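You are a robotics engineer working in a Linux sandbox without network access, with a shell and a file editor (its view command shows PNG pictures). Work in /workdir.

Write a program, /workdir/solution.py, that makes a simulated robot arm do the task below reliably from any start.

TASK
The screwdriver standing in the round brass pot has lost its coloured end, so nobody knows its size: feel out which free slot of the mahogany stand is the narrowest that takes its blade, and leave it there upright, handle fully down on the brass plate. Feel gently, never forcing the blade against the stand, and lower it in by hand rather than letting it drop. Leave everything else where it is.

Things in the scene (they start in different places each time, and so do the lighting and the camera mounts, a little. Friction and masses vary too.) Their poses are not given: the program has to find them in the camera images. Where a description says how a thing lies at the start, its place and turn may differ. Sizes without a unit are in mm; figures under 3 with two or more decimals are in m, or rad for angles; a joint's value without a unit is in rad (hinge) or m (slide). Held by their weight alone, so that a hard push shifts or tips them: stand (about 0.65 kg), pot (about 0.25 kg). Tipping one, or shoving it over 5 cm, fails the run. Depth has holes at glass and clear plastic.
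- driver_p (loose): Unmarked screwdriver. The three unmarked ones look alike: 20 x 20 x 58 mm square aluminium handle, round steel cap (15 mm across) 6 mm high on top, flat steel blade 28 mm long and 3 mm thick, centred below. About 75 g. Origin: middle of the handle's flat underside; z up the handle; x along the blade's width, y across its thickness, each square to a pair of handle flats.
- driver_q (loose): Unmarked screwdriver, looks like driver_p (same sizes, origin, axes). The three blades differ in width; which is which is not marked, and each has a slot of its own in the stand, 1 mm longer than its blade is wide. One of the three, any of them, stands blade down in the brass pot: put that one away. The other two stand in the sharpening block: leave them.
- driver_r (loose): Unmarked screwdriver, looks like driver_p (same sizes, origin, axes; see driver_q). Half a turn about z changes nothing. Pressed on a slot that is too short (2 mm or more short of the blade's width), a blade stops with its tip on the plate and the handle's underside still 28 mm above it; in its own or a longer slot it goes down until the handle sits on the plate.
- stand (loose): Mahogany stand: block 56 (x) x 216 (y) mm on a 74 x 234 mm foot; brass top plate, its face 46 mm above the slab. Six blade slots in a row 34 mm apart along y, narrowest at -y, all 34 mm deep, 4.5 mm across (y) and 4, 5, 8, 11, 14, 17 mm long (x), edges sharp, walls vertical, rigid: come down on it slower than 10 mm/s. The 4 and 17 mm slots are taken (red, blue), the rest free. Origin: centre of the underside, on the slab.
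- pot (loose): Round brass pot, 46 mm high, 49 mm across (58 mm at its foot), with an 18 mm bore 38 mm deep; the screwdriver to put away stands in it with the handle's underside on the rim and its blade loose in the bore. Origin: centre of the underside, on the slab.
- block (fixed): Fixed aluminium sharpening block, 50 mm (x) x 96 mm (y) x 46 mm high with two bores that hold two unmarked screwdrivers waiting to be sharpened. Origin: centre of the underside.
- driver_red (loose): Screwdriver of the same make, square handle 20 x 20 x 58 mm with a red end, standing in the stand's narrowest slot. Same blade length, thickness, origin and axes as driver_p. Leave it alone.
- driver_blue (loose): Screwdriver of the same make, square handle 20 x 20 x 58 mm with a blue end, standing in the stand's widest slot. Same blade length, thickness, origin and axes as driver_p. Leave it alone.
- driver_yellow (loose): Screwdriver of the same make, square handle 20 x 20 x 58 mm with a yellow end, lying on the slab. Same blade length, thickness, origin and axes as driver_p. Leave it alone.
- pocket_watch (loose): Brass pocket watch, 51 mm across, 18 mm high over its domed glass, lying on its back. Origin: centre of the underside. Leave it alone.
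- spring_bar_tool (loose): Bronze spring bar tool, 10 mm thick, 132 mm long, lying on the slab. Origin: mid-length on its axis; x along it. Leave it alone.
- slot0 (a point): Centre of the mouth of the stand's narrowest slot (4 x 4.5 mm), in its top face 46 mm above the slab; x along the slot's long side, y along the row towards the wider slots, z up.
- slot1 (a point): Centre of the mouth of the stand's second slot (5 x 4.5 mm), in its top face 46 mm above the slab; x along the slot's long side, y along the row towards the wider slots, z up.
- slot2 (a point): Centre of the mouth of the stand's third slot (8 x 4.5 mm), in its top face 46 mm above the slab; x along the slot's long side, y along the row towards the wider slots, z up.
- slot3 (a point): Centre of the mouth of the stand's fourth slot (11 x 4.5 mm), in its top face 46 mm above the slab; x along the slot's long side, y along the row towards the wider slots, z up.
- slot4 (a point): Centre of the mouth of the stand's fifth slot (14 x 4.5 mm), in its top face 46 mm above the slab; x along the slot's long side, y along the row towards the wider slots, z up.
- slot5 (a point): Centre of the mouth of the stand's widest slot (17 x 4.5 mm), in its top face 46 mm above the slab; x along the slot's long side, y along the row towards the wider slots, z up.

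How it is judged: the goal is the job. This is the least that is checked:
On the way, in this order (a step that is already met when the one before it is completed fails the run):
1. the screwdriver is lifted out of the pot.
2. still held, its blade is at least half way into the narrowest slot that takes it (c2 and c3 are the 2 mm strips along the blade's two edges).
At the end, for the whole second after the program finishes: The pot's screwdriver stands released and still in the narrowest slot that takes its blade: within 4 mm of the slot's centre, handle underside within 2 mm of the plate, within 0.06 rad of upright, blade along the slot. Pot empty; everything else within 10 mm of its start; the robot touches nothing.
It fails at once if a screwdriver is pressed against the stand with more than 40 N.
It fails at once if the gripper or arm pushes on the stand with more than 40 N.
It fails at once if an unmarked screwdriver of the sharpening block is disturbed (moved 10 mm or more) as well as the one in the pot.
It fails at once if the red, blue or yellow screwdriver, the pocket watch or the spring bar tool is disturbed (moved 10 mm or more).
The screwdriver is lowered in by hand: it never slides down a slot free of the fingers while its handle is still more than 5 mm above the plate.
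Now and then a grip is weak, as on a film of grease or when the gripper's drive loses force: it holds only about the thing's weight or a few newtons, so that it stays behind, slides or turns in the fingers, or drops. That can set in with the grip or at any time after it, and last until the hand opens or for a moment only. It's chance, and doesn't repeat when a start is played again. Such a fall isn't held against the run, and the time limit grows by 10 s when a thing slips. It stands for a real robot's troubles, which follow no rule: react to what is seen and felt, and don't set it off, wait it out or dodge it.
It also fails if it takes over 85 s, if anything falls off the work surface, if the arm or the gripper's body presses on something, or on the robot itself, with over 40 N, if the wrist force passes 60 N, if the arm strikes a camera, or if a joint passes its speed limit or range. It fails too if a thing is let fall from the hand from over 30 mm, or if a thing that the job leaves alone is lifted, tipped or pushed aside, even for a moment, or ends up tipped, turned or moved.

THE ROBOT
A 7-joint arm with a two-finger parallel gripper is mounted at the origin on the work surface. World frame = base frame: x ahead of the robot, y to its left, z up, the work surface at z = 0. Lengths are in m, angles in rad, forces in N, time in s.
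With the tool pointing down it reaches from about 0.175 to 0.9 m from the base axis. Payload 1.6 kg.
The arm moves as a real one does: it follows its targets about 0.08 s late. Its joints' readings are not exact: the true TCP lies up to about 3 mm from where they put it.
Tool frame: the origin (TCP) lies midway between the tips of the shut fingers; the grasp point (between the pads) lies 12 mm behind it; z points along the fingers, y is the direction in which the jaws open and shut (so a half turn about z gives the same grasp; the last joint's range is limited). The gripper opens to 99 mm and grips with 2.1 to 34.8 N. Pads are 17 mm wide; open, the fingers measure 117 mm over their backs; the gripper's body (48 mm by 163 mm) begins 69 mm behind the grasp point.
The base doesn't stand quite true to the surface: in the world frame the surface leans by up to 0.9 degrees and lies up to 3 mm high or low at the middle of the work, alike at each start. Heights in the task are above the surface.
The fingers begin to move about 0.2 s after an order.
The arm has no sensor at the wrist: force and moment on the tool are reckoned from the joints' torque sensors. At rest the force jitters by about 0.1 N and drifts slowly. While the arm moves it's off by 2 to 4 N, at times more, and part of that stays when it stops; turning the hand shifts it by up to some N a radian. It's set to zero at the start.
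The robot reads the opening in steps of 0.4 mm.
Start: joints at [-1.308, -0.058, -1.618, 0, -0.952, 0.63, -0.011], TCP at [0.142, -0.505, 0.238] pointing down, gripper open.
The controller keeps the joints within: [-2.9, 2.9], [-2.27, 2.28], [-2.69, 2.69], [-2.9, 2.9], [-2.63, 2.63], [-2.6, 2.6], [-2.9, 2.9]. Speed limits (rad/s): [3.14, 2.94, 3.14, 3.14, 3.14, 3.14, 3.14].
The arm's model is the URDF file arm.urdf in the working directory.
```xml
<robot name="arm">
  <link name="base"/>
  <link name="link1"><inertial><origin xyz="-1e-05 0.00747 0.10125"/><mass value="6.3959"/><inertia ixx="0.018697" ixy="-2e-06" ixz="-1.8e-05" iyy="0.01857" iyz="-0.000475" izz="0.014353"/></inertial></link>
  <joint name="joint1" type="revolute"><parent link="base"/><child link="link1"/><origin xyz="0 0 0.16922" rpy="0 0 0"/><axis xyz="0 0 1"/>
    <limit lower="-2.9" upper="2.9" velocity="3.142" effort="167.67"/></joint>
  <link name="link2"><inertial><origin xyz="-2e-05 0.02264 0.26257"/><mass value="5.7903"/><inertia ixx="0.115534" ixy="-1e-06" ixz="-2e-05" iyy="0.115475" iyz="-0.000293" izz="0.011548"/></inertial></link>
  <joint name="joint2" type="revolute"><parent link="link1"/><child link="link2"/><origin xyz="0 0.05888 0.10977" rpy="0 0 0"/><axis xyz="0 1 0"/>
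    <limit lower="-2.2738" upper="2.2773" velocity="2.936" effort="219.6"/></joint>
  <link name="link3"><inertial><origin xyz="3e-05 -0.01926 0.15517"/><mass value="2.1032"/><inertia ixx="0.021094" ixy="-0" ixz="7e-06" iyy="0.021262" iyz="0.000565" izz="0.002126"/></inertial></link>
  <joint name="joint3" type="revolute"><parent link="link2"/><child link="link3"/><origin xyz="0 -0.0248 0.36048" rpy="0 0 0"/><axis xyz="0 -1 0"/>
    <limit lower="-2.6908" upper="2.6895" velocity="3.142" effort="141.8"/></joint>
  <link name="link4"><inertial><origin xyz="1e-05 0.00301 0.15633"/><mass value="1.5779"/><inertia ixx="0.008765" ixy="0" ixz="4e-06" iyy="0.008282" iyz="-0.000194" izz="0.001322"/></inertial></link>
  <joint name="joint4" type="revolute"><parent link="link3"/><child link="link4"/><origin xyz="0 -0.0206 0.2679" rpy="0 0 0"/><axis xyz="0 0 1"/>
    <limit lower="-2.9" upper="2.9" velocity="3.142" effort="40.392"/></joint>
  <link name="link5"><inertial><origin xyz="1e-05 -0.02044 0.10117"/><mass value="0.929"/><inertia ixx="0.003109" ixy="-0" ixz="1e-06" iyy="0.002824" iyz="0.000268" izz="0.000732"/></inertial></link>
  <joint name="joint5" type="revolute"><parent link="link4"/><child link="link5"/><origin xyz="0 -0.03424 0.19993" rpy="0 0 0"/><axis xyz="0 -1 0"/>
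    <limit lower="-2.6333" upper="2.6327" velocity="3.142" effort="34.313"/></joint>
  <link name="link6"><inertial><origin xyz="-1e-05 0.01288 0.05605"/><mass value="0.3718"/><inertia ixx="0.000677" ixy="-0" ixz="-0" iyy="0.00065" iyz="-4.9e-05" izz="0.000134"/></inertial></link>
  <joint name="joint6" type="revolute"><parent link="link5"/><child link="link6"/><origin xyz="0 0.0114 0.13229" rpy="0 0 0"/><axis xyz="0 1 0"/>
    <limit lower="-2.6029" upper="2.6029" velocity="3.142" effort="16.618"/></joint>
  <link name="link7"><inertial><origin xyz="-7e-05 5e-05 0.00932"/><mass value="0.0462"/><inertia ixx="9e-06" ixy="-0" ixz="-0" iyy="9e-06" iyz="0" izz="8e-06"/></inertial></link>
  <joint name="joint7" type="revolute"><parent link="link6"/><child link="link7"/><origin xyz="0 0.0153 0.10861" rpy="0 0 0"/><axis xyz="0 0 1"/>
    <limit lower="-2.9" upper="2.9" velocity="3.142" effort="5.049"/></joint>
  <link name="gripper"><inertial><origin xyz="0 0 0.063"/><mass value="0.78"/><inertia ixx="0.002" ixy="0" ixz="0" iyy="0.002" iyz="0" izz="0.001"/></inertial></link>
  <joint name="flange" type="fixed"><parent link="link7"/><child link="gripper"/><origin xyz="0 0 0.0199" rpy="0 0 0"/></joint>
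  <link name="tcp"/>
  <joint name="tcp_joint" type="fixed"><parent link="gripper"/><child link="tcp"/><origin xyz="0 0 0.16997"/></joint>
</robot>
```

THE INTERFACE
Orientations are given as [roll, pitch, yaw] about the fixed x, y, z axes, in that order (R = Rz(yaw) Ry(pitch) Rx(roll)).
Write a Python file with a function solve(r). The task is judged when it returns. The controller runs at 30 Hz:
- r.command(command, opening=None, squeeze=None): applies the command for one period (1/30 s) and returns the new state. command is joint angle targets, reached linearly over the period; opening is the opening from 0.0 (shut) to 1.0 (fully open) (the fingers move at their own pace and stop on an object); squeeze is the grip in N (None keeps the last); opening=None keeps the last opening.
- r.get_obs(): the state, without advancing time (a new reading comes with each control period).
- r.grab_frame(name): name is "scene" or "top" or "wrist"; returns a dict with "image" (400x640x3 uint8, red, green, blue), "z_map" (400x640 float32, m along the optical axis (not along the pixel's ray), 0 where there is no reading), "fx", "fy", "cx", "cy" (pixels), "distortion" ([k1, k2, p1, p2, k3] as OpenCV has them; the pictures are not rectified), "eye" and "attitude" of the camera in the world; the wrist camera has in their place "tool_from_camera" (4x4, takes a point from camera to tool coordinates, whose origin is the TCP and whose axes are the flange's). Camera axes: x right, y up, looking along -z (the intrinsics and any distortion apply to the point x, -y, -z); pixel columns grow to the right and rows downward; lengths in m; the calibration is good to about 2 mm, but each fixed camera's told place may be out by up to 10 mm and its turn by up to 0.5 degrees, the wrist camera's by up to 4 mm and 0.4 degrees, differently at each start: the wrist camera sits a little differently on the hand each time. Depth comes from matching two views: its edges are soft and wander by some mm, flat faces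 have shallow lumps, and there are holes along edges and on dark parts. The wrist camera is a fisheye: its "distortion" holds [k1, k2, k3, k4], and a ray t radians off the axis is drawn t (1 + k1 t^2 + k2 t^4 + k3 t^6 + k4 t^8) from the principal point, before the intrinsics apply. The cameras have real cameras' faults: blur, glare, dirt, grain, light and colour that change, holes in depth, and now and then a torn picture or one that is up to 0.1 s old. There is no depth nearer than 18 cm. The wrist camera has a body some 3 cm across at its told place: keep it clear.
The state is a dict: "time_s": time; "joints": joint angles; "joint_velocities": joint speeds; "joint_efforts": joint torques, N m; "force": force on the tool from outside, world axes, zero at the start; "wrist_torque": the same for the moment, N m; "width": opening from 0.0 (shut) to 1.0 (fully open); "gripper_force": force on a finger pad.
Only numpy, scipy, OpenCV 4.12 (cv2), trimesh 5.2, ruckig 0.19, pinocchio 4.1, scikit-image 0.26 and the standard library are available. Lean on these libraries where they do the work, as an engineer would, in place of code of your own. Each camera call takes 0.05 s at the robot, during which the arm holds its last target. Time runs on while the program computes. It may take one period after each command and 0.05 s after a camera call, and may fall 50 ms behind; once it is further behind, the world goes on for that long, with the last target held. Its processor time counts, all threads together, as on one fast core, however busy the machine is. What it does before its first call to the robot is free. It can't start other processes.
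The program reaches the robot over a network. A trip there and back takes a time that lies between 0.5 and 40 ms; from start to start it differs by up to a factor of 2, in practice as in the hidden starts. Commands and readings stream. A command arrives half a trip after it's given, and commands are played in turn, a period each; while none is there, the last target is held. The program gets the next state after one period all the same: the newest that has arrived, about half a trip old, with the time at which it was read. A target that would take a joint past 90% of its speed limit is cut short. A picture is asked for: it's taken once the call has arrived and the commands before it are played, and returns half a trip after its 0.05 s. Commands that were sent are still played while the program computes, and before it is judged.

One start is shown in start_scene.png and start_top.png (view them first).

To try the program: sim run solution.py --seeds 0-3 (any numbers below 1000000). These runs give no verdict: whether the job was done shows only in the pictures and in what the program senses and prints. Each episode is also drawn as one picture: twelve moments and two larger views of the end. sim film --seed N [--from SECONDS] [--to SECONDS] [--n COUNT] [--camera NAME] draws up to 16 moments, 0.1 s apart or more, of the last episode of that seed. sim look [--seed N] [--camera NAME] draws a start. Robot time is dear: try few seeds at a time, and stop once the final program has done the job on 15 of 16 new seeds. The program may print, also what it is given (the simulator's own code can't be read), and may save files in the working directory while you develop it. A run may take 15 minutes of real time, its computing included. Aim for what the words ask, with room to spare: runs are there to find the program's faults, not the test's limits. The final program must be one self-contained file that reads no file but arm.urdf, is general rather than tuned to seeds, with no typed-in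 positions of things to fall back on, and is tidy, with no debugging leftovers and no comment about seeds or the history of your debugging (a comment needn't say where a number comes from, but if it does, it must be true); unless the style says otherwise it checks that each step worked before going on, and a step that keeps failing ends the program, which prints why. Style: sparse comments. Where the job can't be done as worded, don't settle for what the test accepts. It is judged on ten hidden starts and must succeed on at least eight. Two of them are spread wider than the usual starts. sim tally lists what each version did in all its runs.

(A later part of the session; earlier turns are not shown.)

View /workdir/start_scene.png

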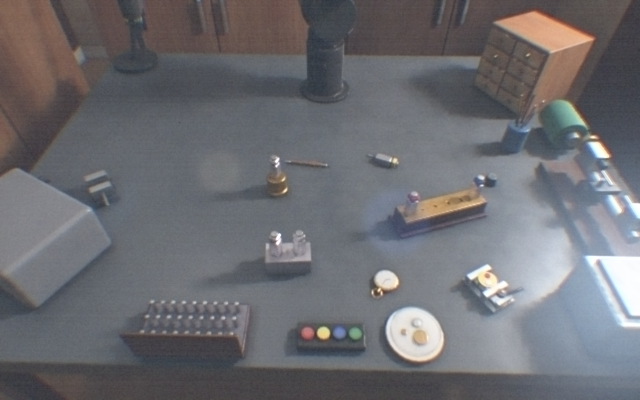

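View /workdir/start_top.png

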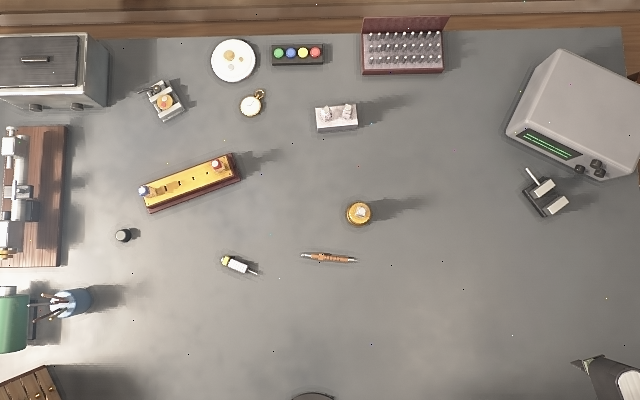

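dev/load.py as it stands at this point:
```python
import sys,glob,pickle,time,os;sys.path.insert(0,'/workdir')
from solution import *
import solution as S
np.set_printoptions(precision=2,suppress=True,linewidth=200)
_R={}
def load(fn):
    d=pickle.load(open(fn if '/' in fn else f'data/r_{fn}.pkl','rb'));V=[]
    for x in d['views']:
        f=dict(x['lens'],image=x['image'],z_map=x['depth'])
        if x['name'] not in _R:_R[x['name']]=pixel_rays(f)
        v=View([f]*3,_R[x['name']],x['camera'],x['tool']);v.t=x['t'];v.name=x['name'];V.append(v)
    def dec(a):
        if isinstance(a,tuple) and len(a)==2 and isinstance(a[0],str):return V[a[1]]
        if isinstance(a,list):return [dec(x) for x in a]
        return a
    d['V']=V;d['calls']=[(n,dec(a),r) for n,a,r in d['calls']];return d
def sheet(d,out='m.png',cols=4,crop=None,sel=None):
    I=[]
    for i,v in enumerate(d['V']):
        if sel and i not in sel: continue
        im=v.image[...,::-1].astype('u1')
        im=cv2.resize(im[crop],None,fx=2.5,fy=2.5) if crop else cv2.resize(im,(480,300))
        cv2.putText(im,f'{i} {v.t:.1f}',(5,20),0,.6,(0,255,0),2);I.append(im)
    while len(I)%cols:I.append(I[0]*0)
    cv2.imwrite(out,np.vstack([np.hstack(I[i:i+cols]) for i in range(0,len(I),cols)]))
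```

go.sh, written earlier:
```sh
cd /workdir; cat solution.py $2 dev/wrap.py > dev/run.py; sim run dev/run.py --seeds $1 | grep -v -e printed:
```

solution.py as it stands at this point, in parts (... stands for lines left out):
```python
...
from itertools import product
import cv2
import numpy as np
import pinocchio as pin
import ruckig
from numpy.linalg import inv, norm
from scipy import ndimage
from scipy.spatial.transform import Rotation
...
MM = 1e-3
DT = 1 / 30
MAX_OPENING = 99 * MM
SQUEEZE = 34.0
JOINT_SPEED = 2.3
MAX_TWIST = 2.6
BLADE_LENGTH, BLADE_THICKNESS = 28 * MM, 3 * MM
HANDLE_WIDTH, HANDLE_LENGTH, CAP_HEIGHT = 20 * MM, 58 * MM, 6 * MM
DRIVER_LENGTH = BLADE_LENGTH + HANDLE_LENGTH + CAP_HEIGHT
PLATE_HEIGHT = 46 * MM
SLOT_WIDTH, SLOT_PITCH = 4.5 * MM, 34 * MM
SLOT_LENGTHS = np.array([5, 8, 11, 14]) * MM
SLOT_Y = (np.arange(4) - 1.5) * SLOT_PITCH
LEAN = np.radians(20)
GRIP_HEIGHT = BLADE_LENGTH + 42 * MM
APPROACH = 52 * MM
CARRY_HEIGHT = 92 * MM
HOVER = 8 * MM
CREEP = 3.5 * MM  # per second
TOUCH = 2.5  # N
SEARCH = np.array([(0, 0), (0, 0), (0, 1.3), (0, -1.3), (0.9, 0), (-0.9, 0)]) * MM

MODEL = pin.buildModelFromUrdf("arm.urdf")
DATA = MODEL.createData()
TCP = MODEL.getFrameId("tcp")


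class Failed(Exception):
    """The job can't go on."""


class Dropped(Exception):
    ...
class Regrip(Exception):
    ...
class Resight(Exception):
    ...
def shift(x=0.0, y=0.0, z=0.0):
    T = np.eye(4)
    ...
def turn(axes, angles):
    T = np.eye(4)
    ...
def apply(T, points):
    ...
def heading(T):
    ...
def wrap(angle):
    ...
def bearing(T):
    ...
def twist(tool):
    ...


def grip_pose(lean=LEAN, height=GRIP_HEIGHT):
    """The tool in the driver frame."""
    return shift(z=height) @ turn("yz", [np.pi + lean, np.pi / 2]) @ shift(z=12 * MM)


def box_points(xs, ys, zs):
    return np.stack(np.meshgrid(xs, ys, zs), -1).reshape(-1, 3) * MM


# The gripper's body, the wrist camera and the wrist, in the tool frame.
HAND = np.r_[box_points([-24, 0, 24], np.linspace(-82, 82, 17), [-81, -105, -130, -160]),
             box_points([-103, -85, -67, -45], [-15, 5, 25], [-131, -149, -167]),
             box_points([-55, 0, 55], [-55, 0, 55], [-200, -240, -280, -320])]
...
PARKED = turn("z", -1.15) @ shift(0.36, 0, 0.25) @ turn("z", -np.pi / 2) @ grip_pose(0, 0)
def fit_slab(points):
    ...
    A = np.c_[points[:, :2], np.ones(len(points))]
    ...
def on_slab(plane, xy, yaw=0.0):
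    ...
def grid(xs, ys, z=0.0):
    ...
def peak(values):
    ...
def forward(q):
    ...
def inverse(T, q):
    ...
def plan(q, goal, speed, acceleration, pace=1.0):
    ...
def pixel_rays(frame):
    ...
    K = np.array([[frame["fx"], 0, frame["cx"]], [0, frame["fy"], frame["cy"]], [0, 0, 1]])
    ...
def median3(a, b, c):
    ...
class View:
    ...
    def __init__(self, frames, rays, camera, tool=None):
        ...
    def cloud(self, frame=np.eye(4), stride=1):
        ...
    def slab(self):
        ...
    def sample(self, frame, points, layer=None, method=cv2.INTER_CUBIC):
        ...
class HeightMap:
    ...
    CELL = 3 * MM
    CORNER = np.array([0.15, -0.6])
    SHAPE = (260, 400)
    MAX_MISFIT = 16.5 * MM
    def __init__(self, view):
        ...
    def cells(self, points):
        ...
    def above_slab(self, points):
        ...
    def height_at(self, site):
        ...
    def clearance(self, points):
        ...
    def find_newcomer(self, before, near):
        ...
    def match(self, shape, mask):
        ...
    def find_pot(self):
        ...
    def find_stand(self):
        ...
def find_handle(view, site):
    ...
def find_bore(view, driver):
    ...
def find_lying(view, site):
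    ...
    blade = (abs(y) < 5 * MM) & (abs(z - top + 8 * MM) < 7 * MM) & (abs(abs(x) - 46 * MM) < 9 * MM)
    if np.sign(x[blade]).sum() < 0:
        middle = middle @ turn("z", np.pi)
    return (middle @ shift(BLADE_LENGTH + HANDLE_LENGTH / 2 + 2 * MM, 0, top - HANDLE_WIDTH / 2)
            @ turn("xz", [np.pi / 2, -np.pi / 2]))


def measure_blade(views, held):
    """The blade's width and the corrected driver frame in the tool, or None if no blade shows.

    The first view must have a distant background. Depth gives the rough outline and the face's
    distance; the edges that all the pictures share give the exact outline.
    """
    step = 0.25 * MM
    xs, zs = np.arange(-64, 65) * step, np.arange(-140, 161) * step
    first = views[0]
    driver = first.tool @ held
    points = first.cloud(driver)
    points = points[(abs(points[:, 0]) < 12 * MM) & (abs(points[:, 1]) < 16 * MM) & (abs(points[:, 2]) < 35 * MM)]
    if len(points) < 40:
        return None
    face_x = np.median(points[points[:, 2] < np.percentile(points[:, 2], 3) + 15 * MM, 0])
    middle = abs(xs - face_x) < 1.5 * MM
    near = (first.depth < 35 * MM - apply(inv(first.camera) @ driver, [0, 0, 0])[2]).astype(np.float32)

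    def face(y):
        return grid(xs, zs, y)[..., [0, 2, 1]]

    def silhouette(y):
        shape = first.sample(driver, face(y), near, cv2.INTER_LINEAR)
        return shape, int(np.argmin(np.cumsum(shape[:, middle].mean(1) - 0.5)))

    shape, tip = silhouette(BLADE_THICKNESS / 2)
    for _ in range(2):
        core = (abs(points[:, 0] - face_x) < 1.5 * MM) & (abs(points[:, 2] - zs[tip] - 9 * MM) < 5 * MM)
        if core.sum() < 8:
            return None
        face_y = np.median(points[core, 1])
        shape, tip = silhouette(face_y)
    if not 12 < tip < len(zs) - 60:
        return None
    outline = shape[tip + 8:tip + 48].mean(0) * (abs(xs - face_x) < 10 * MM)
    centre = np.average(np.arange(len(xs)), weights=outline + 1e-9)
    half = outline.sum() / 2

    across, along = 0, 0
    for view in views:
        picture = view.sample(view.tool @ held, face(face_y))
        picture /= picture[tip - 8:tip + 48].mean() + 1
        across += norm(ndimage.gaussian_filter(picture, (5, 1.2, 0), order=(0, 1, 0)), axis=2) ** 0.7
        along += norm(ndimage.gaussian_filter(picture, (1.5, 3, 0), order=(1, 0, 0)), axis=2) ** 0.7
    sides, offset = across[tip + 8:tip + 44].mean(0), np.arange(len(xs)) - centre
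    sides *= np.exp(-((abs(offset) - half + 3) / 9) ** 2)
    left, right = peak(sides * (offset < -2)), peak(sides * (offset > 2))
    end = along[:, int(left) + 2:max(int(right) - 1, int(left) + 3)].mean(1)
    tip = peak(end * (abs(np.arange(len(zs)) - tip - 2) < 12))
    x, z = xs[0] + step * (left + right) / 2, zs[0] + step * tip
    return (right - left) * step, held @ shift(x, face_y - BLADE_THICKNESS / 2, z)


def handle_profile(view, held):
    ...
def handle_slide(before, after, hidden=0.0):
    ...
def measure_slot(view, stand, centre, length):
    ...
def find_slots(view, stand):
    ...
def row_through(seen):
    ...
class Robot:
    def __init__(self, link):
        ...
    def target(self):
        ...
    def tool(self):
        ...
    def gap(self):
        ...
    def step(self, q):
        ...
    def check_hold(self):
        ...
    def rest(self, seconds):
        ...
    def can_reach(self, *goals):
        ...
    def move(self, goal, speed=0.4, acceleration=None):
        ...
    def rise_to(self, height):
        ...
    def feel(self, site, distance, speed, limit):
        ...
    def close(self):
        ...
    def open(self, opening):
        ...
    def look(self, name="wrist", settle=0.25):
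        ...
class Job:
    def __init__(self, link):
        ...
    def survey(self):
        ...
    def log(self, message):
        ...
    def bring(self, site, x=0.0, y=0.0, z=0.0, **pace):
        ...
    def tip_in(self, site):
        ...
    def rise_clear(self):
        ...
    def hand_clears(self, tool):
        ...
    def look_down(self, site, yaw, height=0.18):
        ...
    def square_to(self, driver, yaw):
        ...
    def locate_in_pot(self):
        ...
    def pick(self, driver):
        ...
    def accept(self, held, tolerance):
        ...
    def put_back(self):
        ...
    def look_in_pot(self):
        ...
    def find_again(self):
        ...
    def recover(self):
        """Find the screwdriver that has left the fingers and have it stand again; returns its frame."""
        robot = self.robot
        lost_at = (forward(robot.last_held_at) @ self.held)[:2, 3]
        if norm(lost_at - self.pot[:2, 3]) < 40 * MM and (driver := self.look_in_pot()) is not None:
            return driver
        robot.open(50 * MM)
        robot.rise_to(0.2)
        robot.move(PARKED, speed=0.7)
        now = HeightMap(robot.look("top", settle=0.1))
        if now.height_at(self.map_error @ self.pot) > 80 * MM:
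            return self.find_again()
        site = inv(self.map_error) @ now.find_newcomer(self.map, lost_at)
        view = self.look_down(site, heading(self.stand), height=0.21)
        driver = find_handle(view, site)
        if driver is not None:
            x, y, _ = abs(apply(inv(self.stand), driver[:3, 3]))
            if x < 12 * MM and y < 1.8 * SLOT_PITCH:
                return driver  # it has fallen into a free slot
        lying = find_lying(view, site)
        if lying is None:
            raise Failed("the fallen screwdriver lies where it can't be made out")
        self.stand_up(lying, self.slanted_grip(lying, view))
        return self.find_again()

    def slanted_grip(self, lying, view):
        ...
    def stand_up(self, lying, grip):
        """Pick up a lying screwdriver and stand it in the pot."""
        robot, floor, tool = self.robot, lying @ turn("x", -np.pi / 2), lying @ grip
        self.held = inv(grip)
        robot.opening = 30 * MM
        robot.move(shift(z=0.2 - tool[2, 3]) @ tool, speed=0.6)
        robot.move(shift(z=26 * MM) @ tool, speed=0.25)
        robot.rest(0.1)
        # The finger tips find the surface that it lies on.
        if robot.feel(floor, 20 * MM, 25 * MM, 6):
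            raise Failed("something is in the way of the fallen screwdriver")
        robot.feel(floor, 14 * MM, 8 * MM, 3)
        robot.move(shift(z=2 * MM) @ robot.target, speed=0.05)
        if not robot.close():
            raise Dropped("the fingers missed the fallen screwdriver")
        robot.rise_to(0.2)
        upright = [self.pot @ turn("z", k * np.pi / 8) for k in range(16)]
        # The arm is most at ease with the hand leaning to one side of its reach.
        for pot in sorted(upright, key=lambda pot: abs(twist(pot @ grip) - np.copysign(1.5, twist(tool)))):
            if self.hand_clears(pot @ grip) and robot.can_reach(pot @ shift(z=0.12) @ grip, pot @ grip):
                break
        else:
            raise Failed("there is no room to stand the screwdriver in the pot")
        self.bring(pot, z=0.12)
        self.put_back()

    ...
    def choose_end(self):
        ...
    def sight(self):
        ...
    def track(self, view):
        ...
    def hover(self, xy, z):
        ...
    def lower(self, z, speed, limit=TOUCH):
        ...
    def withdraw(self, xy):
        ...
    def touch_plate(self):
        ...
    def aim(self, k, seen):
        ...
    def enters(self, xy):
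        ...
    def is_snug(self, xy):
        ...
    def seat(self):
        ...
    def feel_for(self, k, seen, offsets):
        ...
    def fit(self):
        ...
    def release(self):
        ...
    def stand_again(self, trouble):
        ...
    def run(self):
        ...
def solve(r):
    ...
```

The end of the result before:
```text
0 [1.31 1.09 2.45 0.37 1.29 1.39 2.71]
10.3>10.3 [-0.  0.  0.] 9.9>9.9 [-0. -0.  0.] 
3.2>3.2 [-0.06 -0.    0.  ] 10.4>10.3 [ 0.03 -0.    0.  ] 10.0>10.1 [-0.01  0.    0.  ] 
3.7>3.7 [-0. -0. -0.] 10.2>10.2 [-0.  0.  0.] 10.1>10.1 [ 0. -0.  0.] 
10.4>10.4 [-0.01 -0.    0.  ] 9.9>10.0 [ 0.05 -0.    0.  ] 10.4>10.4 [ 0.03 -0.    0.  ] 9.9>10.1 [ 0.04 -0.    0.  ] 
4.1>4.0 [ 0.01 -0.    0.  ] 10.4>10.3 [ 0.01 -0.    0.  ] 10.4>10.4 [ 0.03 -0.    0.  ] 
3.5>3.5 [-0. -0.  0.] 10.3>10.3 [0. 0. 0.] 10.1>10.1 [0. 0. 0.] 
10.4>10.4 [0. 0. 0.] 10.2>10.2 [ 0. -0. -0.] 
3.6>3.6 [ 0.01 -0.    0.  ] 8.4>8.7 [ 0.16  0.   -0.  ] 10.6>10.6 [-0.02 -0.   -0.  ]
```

```bash
cd /workdir; bash dev/go.sh 9-11,13 dev/drop.py 2>&1 | grep -v -e refuses
```

```text
seed 9: ran (16.54 s, 0.44 s of it while the program computed)
  peaks (forces smoothed over 0.04 s; joint_speed as a share of its limit): {'wrist_N': 1.51, 'joint_speed': 0.7}
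    tag ad718cd5
      7.9 s  lifted; the blade looks 10.3 mm wide
    INJECT drop at 9.8 sight
     10.6 s  the screwdriver has left the fingers
    Stopped: there is no room to grip the fallen screwdriver.
seed 10: ran (69.44 s, 0.55 s of it while the program computed)
  peaks (forces smoothed over 0.04 s; joint_speed as a share of its limit): {'wrist_N': 4.99, 'joint_speed': 0.7}
    tag 901fc0c6
      7.8 s  lifted; the blade looks 10.3 mm wide
      7.8 s  the grip has lost force
     13.5 s  lifted; the blade looks 10.3 mm wide
    INJECT drop at 18.2 touch_plate
     19.4 s  the screwdriver has left the fingers
     41.2 s  lifted; the blade looks 10.3 mm wide
     62.5 s  the 11 mm slot takes the blade
     68.0 s  released; its top stands 64.0 mm over the plate
seed 11: ran (16.79 s, 0.36 s of it while the program computed)
  peaks (forces smoothed over 0.04 s; joint_speed as a share of its limit): {'wrist_N': 1.53, 'joint_speed': 0.72}
    tag a9f91bb7
      7.9 s  lifted; the blade looks 10.3 mm wide
    INJECT drop at 9.0 sight
     10.8 s  the screwdriver has left the fingers
    Stopped: there is no room to grip the fallen screwdriver.
seed 13: ran (26.12 s, 0.49 s of it while the program computed)
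  peaks (forces smoothed over 0.04 s; joint_speed as a share of its limit): {'wrist_N': 5.61, 'joint_speed': 0.69}
    tag 622dc7f9
      8.0 s  lifted; the blade looks 3.9 mm wide
     15.9 s  lifted; the blade looks 10.3 mm wide
    INJECT drop at 18.3 sight
     19.5 s  the screwdriver has left the fingers
    Stopped: there is no room to grip the fallen screwdriver.
seed 9 drawn, picture: /workdir/pics/film_54_9.png
seed 10 drawn, picture: /workdir/pics/film_54_10.png
seed 11 drawn, picture: /workdir/pics/film_54_11.png
seed 13 drawn, picture: /workdir/pics/film_54_13.png
4 run
```

```bash
cd /workdir; cat > dev/t17.py <<'E'
import sys;sys.path.insert(0,'dev')
from load import *
I=[]
for tag in sys.argv[1:]:
    d=load(tag);c=[c for c in d['calls'] if c[0]=='find_lying'][-1];view,lying=c[1][0],c[2];m=HeightMap(d['V'][0]);h=[c for c in d['calls'] if c[0]=='find_handle'][1][2]
    me=shift(*(m.find_pot()-on_slab(d['V'][2].slab(),h[:2,3]))[:3,3]);I.append(view.image[...,::-1].astype('u1'))
    x,y,z=view.cloud(lying).T;beside=(abs(abs(x)-20*MM)<5*MM)&(y>3*MM);print(tag,lying[:3,3])
    for slant,height,flip in product(np.radians([35,15,0]),np.array([60,47,72])*MM,(0,np.pi)):
        reach=12*MM*np.cos(slant)+8.5*MM*np.sin(slant);grip=shift(y=reach+2*MM-HANDLE_WIDTH/2)@grip_pose(np.pi/2-slant,height)@turn('z',flip)
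        u=beside&(z>height-16*MM)&(z<height+12*MM+np.tan(slant)*y);tool=lying@grip
        print('  ',round(np.degrees(slant)),height,round(flip),'fingers',u.sum(),'twist %.1f'%twist(tool),'clear %.0f'%(m.clearance(apply(me@tool,HAND))*1e3))
cv2.imwrite('m.png',np.hstack(I))
E
python dev/t17.py ad718cd5 a9f91bb7 622dc7f9
```

View /workdir/m.png

```text
ad718cd5 [0.44 0.03 0.01]
   35 0.06 0 fingers 38 twist -1.4 clear -32
   35 0.06 3 fingers 38 twist 1.7 clear -32
   35 0.047 0 fingers 37 twist -1.4 clear -44
   35 0.047 3 fingers 37 twist 1.7 clear -44
   35 0.07200000000000001 0 fingers 39 twist -1.5 clear -19
   35 0.07200000000000001 3 fingers 39 twist 1.7 clear -19
   15 0.06 0 fingers 0 twist -1.4 clear -28
   15 0.06 3 fingers 0 twist 1.7 clear -28
   15 0.047 0 fingers 0 twist -1.4 clear -29
   15 0.047 3 fingers 0 twist 1.7 clear -29
   15 0.07200000000000001 0 fingers 0 twist -1.5 clear -23
   15 0.07200000000000001 3 fingers 0 twist 1.7 clear -23
   0 0.06 0 fingers 0 twist -1.5 clear -23
   0 0.06 3 fingers 0 twist 1.7 clear -23
   0 0.047 0 fingers 0 twist -1.4 clear -16
   0 0.047 3 fingers 0 twist 1.7 clear -16
   0 0.07200000000000001 0 fingers 0 twist -1.5 clear -23
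   0 0.07200000000000001 3 fingers 0 twist 1.7 clear -23
a9f91bb7 [ 0.46 -0.08  0.01]
   35 0.06 0 fingers 15 twist -1.6 clear -31
   35 0.06 3 fingers 15 twist 1.6 clear -31
   35 0.047 0 fingers 15 twist -1.5 clear -34
   35 0.047 3 fingers 15 twist 1.6 clear -34
   35 0.07200000000000001 0 fingers 15 twist -1.6 clear -20
   35 0.07200000000000001 3 fingers 15 twist 1.6 clear -20
   15 0.06 0 fingers 0 twist -1.6 clear -28
   15 0.06 3 fingers 0 twist 1.6 clear -28
   15 0.047 0 fingers 0 twist -1.5 clear -31
   15 0.047 3 fingers 0 twist 1.6 clear -31
   15 0.07200000000000001 0 fingers 6 twist -1.6 clear -24
   15 0.07200000000000001 3 fingers 6 twist 1.5 clear -24
   0 0.06 0 fingers 0 twist -1.6 clear -24
   0 0.06 3 fingers 0 twist 1.6 clear -24
   0 0.047 0 fingers 0 twist -1.6 clear -19
   0 0.047 3 fingers 0 twist 1.6 clear -19
   0 0.07200000000000001 0 fingers 0 twist -1.6 clear -24
   0 0.07200000000000001 3 fingers 0 twist 1.5 clear -24
622dc7f9 [0.62 0.24 0.  ]
   35 0.06 0 fingers 0 twist 1.1 clear -48
   35 0.06 3 fingers 0 twist -2.0 clear -48
   35 0.047 0 fingers 0 twist 1.1 clear -54
   35 0.047 3 fingers 0 twist -2.0 clear -54
   35 0.07200000000000001 0 fingers 5 twist 1.1 clear -40
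   35 0.07200000000000001 3 fingers 5 twist -2.0 clear -40
   15 0.06 0 fingers 0 twist 1.1 clear -37
   15 0.06 3 fingers 0 twist -2.0 clear -37
   15 0.047 0 fingers 0 twist 1.1 clear -28
   15 0.047 3 fingers 0 twist -2.0 clear -28
   15 0.07200000000000001 0 fingers 0 twist 1.1 clear -37
   15 0.07200000000000001 3 fingers 0 twist -2.0 clear -37
   0 0.06 0 fingers 0 twist 1.1 clear -16
   0 0.06 3 fingers 0 twist -2.0 clear -16
   0 0.047 0 fingers 0 twist 1.1 clear 23
   0 0.047 3 fingers 0 twist -2.0 clear 23
   0 0.07200000000000001 0 fingers 0 twist 1.1 clear -26
   0 0.07200000000000001 3 fingers 0 twist -2.0 clear -26
```

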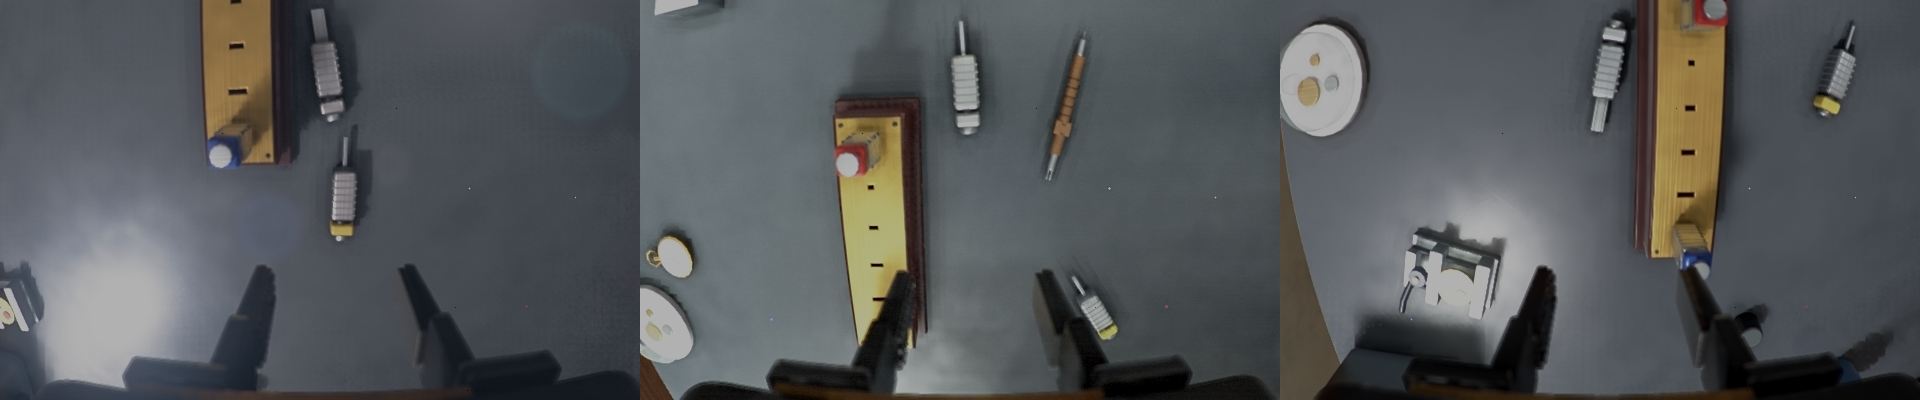

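```bash
cd /workdir; python - <<'E'
s=open('solution.py').read()
def rep(a,b,n=1):
    global s
    assert s.count(a)==n,(s.count(a),a)
    s=s.replace(a,b)
def between(a,b,new):
    global s
    i=s.index(a);j=s.index(b,i);s=s[:i]+new+s[j:]
between("        self.stand_up(lying, self.slanted","        upright = [self.pot",'''        points = view.cloud(stride=2)
        grip = self.slanted_grip(lying, points, STANDING_SLANTS)
        if grip is None:
            lying, grip = self.lay_in_the_open(lying, points, view.slab())
        self.stand_up(lying, grip)
        return self.find_again()

    def slanted_grip(self, lying, points, slants):
        """A grip on a lying screwdriver for which there is room, as the tool in its frame; else None."""
        x, y, z = apply(inv(lying), points).T
        beside = (abs(abs(x) - 20 * MM) < 5 * MM) & (y > 3 * MM)
        y, z = y[beside], z[beside]
        for slant, height, flip in product(slants, np.array([60, 47, 72]) * MM, (0, np.pi)):
            reach = 12 * MM * np.cos(slant) + 8.5 * MM * abs(np.sin(slant))
            grip = shift(y=reach + 2 * MM - HANDLE_WIDTH / 2) @ grip_pose(np.pi / 2 - slant, height) @ turn("z", flip)
            overhang = np.tan(slant) * y / 2
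            under_fingers = abs(z - height - overhang) < 15 * MM + abs(overhang)
            tool = lying @ grip
            if (under_fingers.sum() < 12 and abs(twist(tool)) < MAX_TWIST and self.hand_clears(tool)
                    and self.robot.can_reach(overhead(tool), tool)):
                return grip
        return None

    def lift_lying(self, lying, grip):
        robot, floor, tool = self.robot, lying @ turn("x", -np.pi / 2), lying @ grip
        self.held = inv(grip)
        robot.opening = 30 * MM
        robot.move(overhead(tool), speed=0.6)
        robot.move(shift(z=22 * MM) @ tool, speed=0.3)
        robot.rest(0.1)
        # The finger tips find the surface that it lies on.
        if robot.feel(floor, 15 * MM, 25 * MM, 6):
            raise Failed("something is in the way of the fallen screwdriver")
        robot.feel(floor, 15 * MM, 8 * MM, 3)
        robot.move(shift(z=2 * MM) @ robot.target, speed=0.05)
        if not robot.close():
            raise Dropped("the fingers missed the fallen screwdriver")
        robot.move(overhead(tool), speed=0.3)

    def lay_in_the_open(self, lying, points, slab):
        """Move a hemmed-in screwdriver to bare slab; returns its frame there and a grip to stand it up with."""
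        robot = self.robot
        first_grip = self.slanted_grip(lying, points, CRAMPED_SLANTS)
        for distance, direction in product((0.05, 0.08, 0.11, 0.15), np.arange(12) * np.pi / 6):
            xy = lying[:2, 3] + distance * np.array([np.cos(direction), np.sin(direction)])
            spot = shift(*xy, slab @ [*xy, 1] + HANDLE_WIDTH / 2) @ shift(*-lying[:3, 3]) @ lying
            if first_grip is not None and is_bare(points, spot) and self.hand_clears(spot @ first_grip):
                grip = self.slanted_grip(spot, points, STANDING_SLANTS)
                if grip is not None:
                    break
        else:
            raise Failed("there is no room to grip the fallen screwdriver")
        self.lift_lying(lying, first_grip)
        robot.move(overhead(spot @ first_grip))
        robot.move(shift(z=8 * MM) @ spot @ first_grip, speed=0.3)
        robot.rest(0.1)
        robot.feel(np.eye(4), 14 * MM, 10 * MM, TOUCH)
        robot.open(30 * MM)
        robot.rise_to(0.2)
        return spot, grip

    def stand_up(self, lying, grip):
        """Pick up a lying screwdriver and stand it in the pot."""
        robot, tool = self.robot, lying @ grip
        self.lift_lying(lying, grip)
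''')
rep('''def box_points''','''def overhead(tool):
    return shift(z=0.2 - tool[2, 3]) @ tool


def box_points''')
rep('''def measure_blade''','''def is_bare(points, lying):
    """Whether nothing but slab is seen where a screwdriver and the fingers around it would be."""
    x, y, z = apply(inv(lying), points).T
    bounds = (-30 * MM, 30 * MM), (-10 * MM, DRIVER_LENGTH + 10 * MM)
    counts = [np.histogram2d(x[chosen], z[chosen], (10, 18), bounds)[0] for chosen in (y < -6 * MM, y >= -6 * MM)]
    return (counts[0] > 0).mean() > 0.97 and counts[1].sum() < 10


def measure_blade''')
rep('''

MODEL = pin''','''
# Leans of the hand from upright towards the cap of a lying screwdriver.
STANDING_SLANTS = np.radians([35, 45, 25])
CRAMPED_SLANTS = np.radians([-20, 0, -35, 15])

MODEL = pin''')
open('solution.py','w').write(s)
E
awk 'length>120{print FILENAME": "FNR}' solution.py; bash dev/go.sh 9,11,13 dev/drop.py 2>&1 | grep -v -e refuses
```

```text
seed 9: ran (84.26 s, 0.56 s of it while the program computed)
  peaks (forces smoothed over 0.04 s; joint_speed as a share of its limit): {'wrist_N': 11.31, 'joint_speed': 0.7}
    tag ad718cd5
      7.9 s  lifted; the blade looks 10.4 mm wide
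    INJECT drop at 9.8 sight
     10.7 s  the screwdriver has left the fingers
     31.9 s  the screwdriver has left the fingers
     55.4 s  lifted; the blade looks 10.3 mm wide
     77.2 s  the 11 mm slot takes the blade
     82.8 s  released; its top stands 64.6 mm over the plate
seed 11: ran (20.18 s, 0.47 s of it while the program computed)
  peaks (forces smoothed over 0.04 s; joint_speed as a share of its limit): {'wrist_N': 19.57, 'joint_speed': 0.69}
    tag a9f91bb7
      8.0 s  lifted; the blade looks 8.1 mm wide
    INJECT drop at 9.1 sight
     10.0 s  the screwdriver has left the fingers
    Stopped: something is in the way of the fallen screwdriver.
seed 13: ran (82.53 s, 0.57 s of it while the program computed)
  peaks (forces smoothed over 0.04 s; joint_speed as a share of its limit): {'wrist_N': 8.04, 'joint_speed': 0.71}
    tag 622dc7f9
      8.0 s  lifted; the blade looks 3.9 mm wide
     15.2 s  lifted; the blade looks 10.2 mm wide
    INJECT drop at 17.6 sight
     18.8 s  the screwdriver has left the fingers
     53.6 s  lifted; the blade looks 10.5 mm wide
     75.5 s  the 11 mm slot takes the blade
     81.1 s  released; its top stands 64.2 mm over the plate
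seed 9 drawn, picture: /workdir/pics/film_57_9.png
seed 11 drawn, picture: /workdir/pics/film_57_11.png
seed 13 drawn, picture: /workdir/pics/film_57_13.png
3 run
```

```bash
cd /workdir; sim film --seed 11 --from 9 --to 20.1 --n 12; sim film --seed 13 --from 22 --to 50 --n 16; python - <<'E'
import sys;sys.path.insert(0,'dev')
from load import *
I=[]
for tag in('a9f91bb7','ad718cd5'):
    d=load(tag)
    for c in d['calls']:
        if c[0]=='find_lying':
            v,l=c[1][0],c[2];print(tag,v.t,l[:3,3]*1e3,l[:3,2]);I.append(v.image[...,::-1].astype('u1'))
    for q,k,o in d['log'][::4]:
        if (tag[1]=='9' and o['time_s']>17.3) or (tag[1]=='d' and 26<o['time_s']<32):print(round(o['time_s'],1),forward(o['joints'])[:3,3]*1e3,o['force'],round(o['width']*99,1),round(o['gripper_force']))
cv2.imwrite('m.png',np.hstack(I))
E
```

View /workdir/m.png

View /workdir/pics/film_57_11.png

```text
picture: /workdir/pics/part_1_11.png
picture: /workdir/pics/part_2_13.png
a9f91bb7 14.6167 [479.63  33.34   4.99] [ 0.32  0.95 -0.01]
17.3 [494.87  77.55 199.22] [-2.14 -1.76  0.2 ] 29.9 0
17.5 [496.84  77.98 185.98] [ 0.74 -0.22 -0.22] 29.9 0
17.6 [495.25  77.87 149.61] [3.08 0.05 0.83] 29.9 0
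17.7 [493.6   77.69 107.85] [-1.45  0.48  0.66] 29.9 0
17.9 [493.55  77.66  68.07] [-1.71 -0.48  1.62] 29.9 0
18.0 [491.96  77.44  32.18] [ 0.02 -1.52 -1.15] 29.9 0
18.1 [491.06  77.3   15.85] [-0.46 -0.47 -1.31] 29.9 0
18.3 [494.08  77.7   18.02] [ 0.02 -0.17 -0.46] 29.9 0
18.4 [496.54  78.09  19.12] [-0.29 -1.03  0.4 ] 29.9 0
18.5 [496.01  78.04  14.91] [-0.42 -0.99  0.18] 29.9 0
18.7 [494.9   77.88  10.1 ] [-0.22 -0.12 -0.22] 29.9 0
18.8 [494.81  77.86   6.5 ] [-0.7   1.25  0.95] 29.9 0
ad718cd5 15.1333 [415.31  31.04   6.89] [-0.04  1.   -0.01]
ad718cd5 37.9833 [363.73  31.52   7.15] [ 0.    1.   -0.01]
26.1 [361.05  91.26 196.8 ] [-0.98 -2.01 -2.17] 29.9 0
26.2 [361.49  87.89 198.71] [-0.69 -2.34 -0.39] 29.9 0
26.3 [363.02  87.22 202.74] [-0.51 -1.1  -0.63] 29.9 0
26.4 [363.07  88.27 200.88] [ 0.35 -0.07 -1.41] 29.9 0
26.6 [362.28  86.62 196.39] [-0.64  0.16 -2.35] 29.9 0
26.7 [362.19  84.71 195.79] [-1.58 -0.51 -1.53] 29.9 0
26.9 [363.19  83.63 199.47] [-1.99  0.24 -0.19] 29.9 0
27.0 [365.61  84.45 188.33] [-3.24 -0.39  2.22] 29.9 0
27.1 [364.32  84.09 152.32] [0.   0.   1.48] 29.9 0
27.2 [362.63  82.79 111.04] [-2.56 -0.43 -0.2 ] 29.9 0
27.4 [362.25  82.91  72.02] [ 0.8  -0.53  0.6 ] 29.9 0
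27.5 [360.93  82.12  37.84] [-0.7  -0.25 -1.35] 29.9 0
27.6 [360.17  81.33  22.78] [-0.49 -0.85 -1.24] 29.9 0
27.8 [362.59  83.04  24.23] [ 0.66 -0.49 -1.41] 29.9 0
27.9 [364.63  84.75  24.44] [-0.17 -1.28 -1.26] 29.9 0
28.1 [364.5   84.78  20.59] [-1.52 -0.64 -1.73] 29.9 0
28.2 [363.68  84.15  16.25] [-1.2  -0.89 -0.8 ] 29.9 0
28.3 [363.57  84.13  12.74] [-1.27 -0.8  -0.17] 29.9 0
28.4 [363.41  83.99   9.81] [-0.89 -0.55  0.86] 29.9 0
28.6 [363.33  83.79   9.57] [-0.95 -0.37  0.57] 29.9 0
28.7 [363.78  84.07   9.2 ] [-1.02 -0.56  0.36] 29.9 0
28.9 [363.77  84.02   8.09] [-0.88 -0.54  0.23] 29.9 0
29.0 [363.62  83.84   6.83] [-1.08 -0.32 -1.03] 29.9 0
29.1 [363.6   83.78   5.73] [-0.45 -0.7  -1.04] 29.9 0
29.2 [363.64  83.79   4.65] [-0.64 -0.31 -0.45] 29.9 0
29.4 [363.65  83.76   3.6 ] [-0.56 -0.38 -0.49] 29.9 0
29.5 [363.64  83.75   2.52] [-1.25 -0.38 -0.61] 29.9 0
29.6 [363.64  83.73   1.45] [-0.48 -1.43  0.29] 29.9 0
29.8 [363.66  83.72   0.38] [-0.87 -0.72  0.15] 29.9 0
29.9 [363.67  83.7   -0.67] [-1.56 -1.02  0.41] 29.9 0
30.1 [363.7   83.53  -1.28] [-1.48  1.7   5.58] 29.9 3
30.2 [363.94  83.67  -0.37] [-0.98 -0.63  0.06] 29.9 0
30.3 [364.1   83.69   0.79] [-0.9  -0.1  -0.01] 29.9 0
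30.4 [363.84  83.63   0.83] [-1.22 -0.09 -0.02] 22.5 0
30.6 [363.76  83.59   0.85] [-0.95 -0.27 -0.24] 19.8 34
30.7 [363.64  83.56   0.88] [-1.18 -0.16  0.15] 19.8 5
30.9 [363.36  83.36   1.28] [-0.66  0.16 -0.43] 19.8 2
31.0 [362.46  82.38   8.6 ] [ 0.    1.76 -2.51] 19.8 2
31.1 [362.73  82.58  29.32] [-1.46 -1.46 -0.79] 5.1 0
31.2 [363.08  82.99  61.89] [-1.08  0.54 -2.48] 0.4 0
31.4 [363.67  83.6  101.84] [-2.6  -1.15 -0.87] 0.4 0
31.5 [363.63  84.3  141.28] [-2.59 -0.14 -0.56] 0.4 0
31.6 [364.03  84.7  173.68] [-1.16  0.68 -1.07] 0.4 0
31.8 [363.89  84.56 192.58] [-1.31 -1.21 -1.39] 0.4 0
31.9 [363.52  84.24 199.25] [-1.09 -0.76 -1.98] 0.4 0
```

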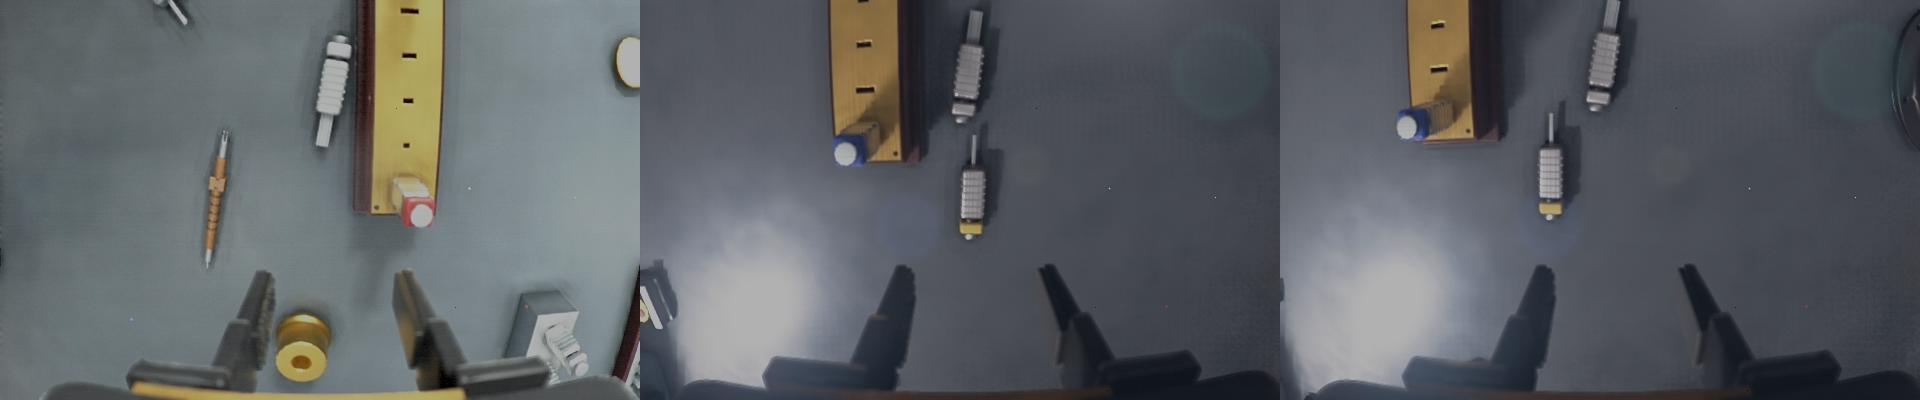

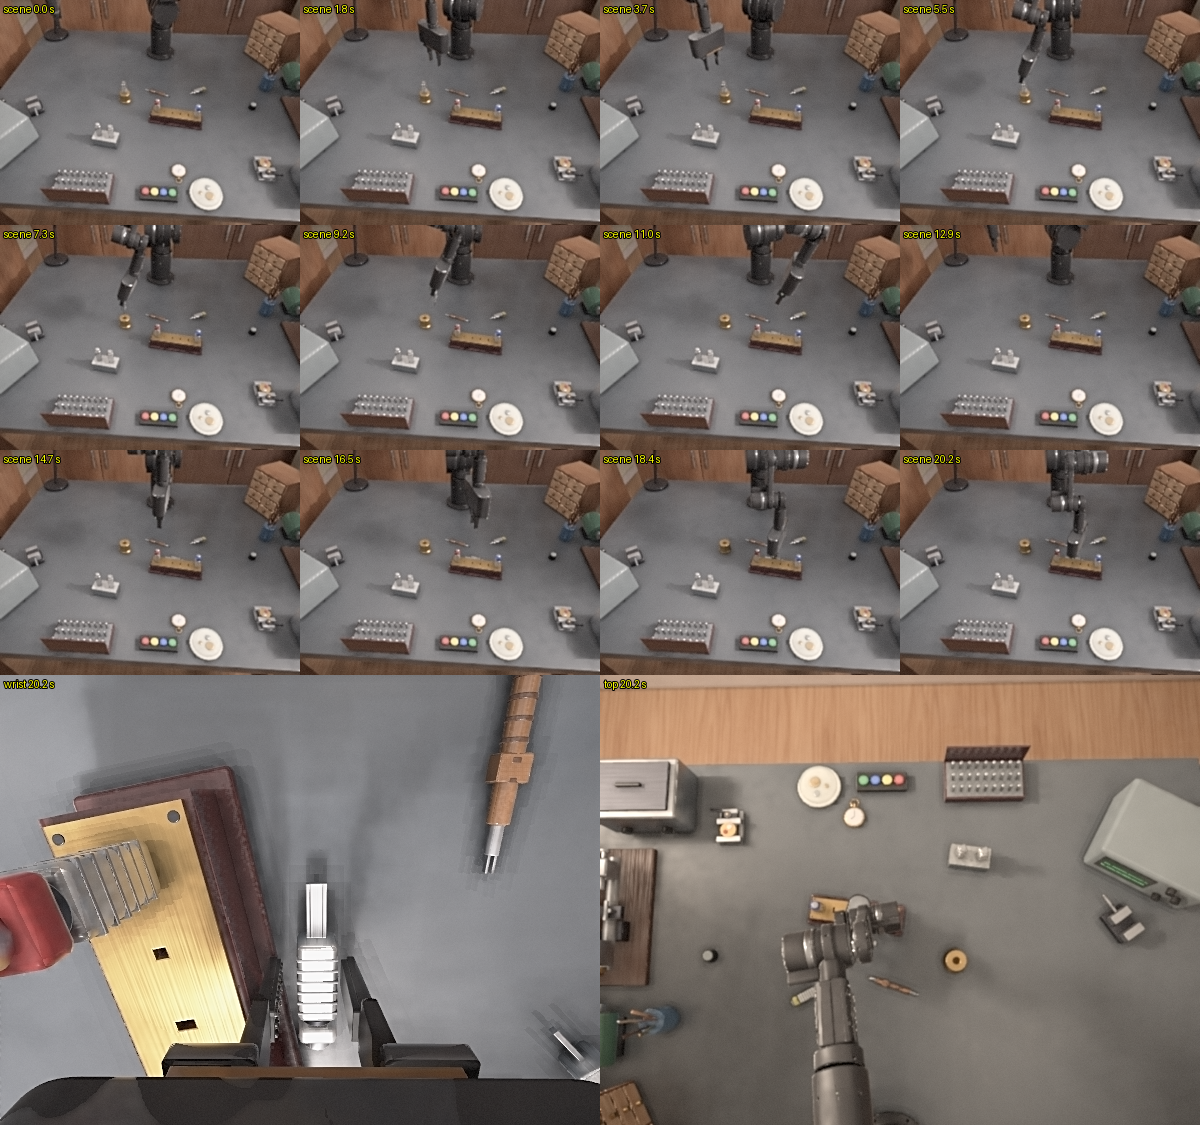

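```bash
cd /workdir; python - <<'E'
s=open('solution.py').read()
def rep(a,b,n=1):
    global s
    assert s.count(a)==n,(s.count(a),a)
    s=s.replace(a,b)
def between(a,b,new):
    global s
    i=s.index(a);j=s.index(b,i);s=s[:i]+new+s[j:]
between("        robot.move(shift(z=22 * MM) @ tool","        if not robot.close():\n            raise Dropped(\"the fingers missed",'''        robot.move(shift(z=20 * MM) @ tool, speed=0.25, acceleration=0.5)
        robot.rest(0.1)
        # The finger tips find the surface that it lies on, or a low ledge beside it.
        robot.feel(floor, 28 * MM, 9 * MM, 3)
        robot.move(shift(z=2 * MM) @ robot.target, speed=0.05)
        too_high = robot.target[2, 3] - tool[2, 3]
        if too_high > 14 * MM:
            raise Failed("something is in the way of the fallen screwdriver")
        if too_high > 5 * MM:
            self.held = inv(robot.target) @ lying
''')
rep('''        robot.move(overhead(spot @ first_grip))
        robot.move(shift(z=8 * MM) @ spot @ first_grip, speed=0.3)
''','''        tool = spot @ inv(self.held)
        robot.move(overhead(tool))
        robot.move(shift(z=9 * MM) @ tool, speed=0.25, acceleration=0.5)
''')
rep("robot.feel(np.eye(4), 14 * MM, 10 * MM, TOUCH)","robot.feel(np.eye(4), 16 * MM, 10 * MM, TOUCH)")
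open('solution.py','w').write(s)
E
bash dev/go.sh 11,2 dev/drop.py 2>&1 | grep -v -e refuses
```

```text
seed 11: stopped at 85.00 s: out of time (85.0 s, 0.37 s of it while the program computed)
  peaks (forces smoothed over 0.04 s; joint_speed as a share of its limit): {'wrist_N': 9.51, 'joint_speed': 0.72}
    tag a9f91bb7
      7.9 s  lifted; the blade looks 10.3 mm wide
    INJECT drop at 9.0 sight
     10.9 s  the screwdriver has left the fingers
     50.7 s  lifted; the blade looks 3.4 mm wide
     58.6 s  lifted; the blade looks 10.6 mm wide
     80.3 s  the 11 mm slot takes the blade
seed 2: ran (61.46 s, 0.44 s of it while the program computed)
  peaks (forces smoothed over 0.04 s; joint_speed as a share of its limit): {'wrist_N': 5.5, 'joint_speed': 0.7}
    tag fa87821a
      8.1 s  lifted; the blade looks 10.2 mm wide
    INJECT drop at 9.5 sight
     11.2 s  the screwdriver has left the fingers
     33.5 s  lifted; the blade looks 10.4 mm wide
     54.4 s  the 11 mm slot takes the blade
     60.0 s  released; its top stands 64.7 mm over the plate
seed 2 drawn, picture: /workdir/pics/film_59_2.png
seed 11 drawn, picture: /workdir/pics/film_59_11.png
2 run
```

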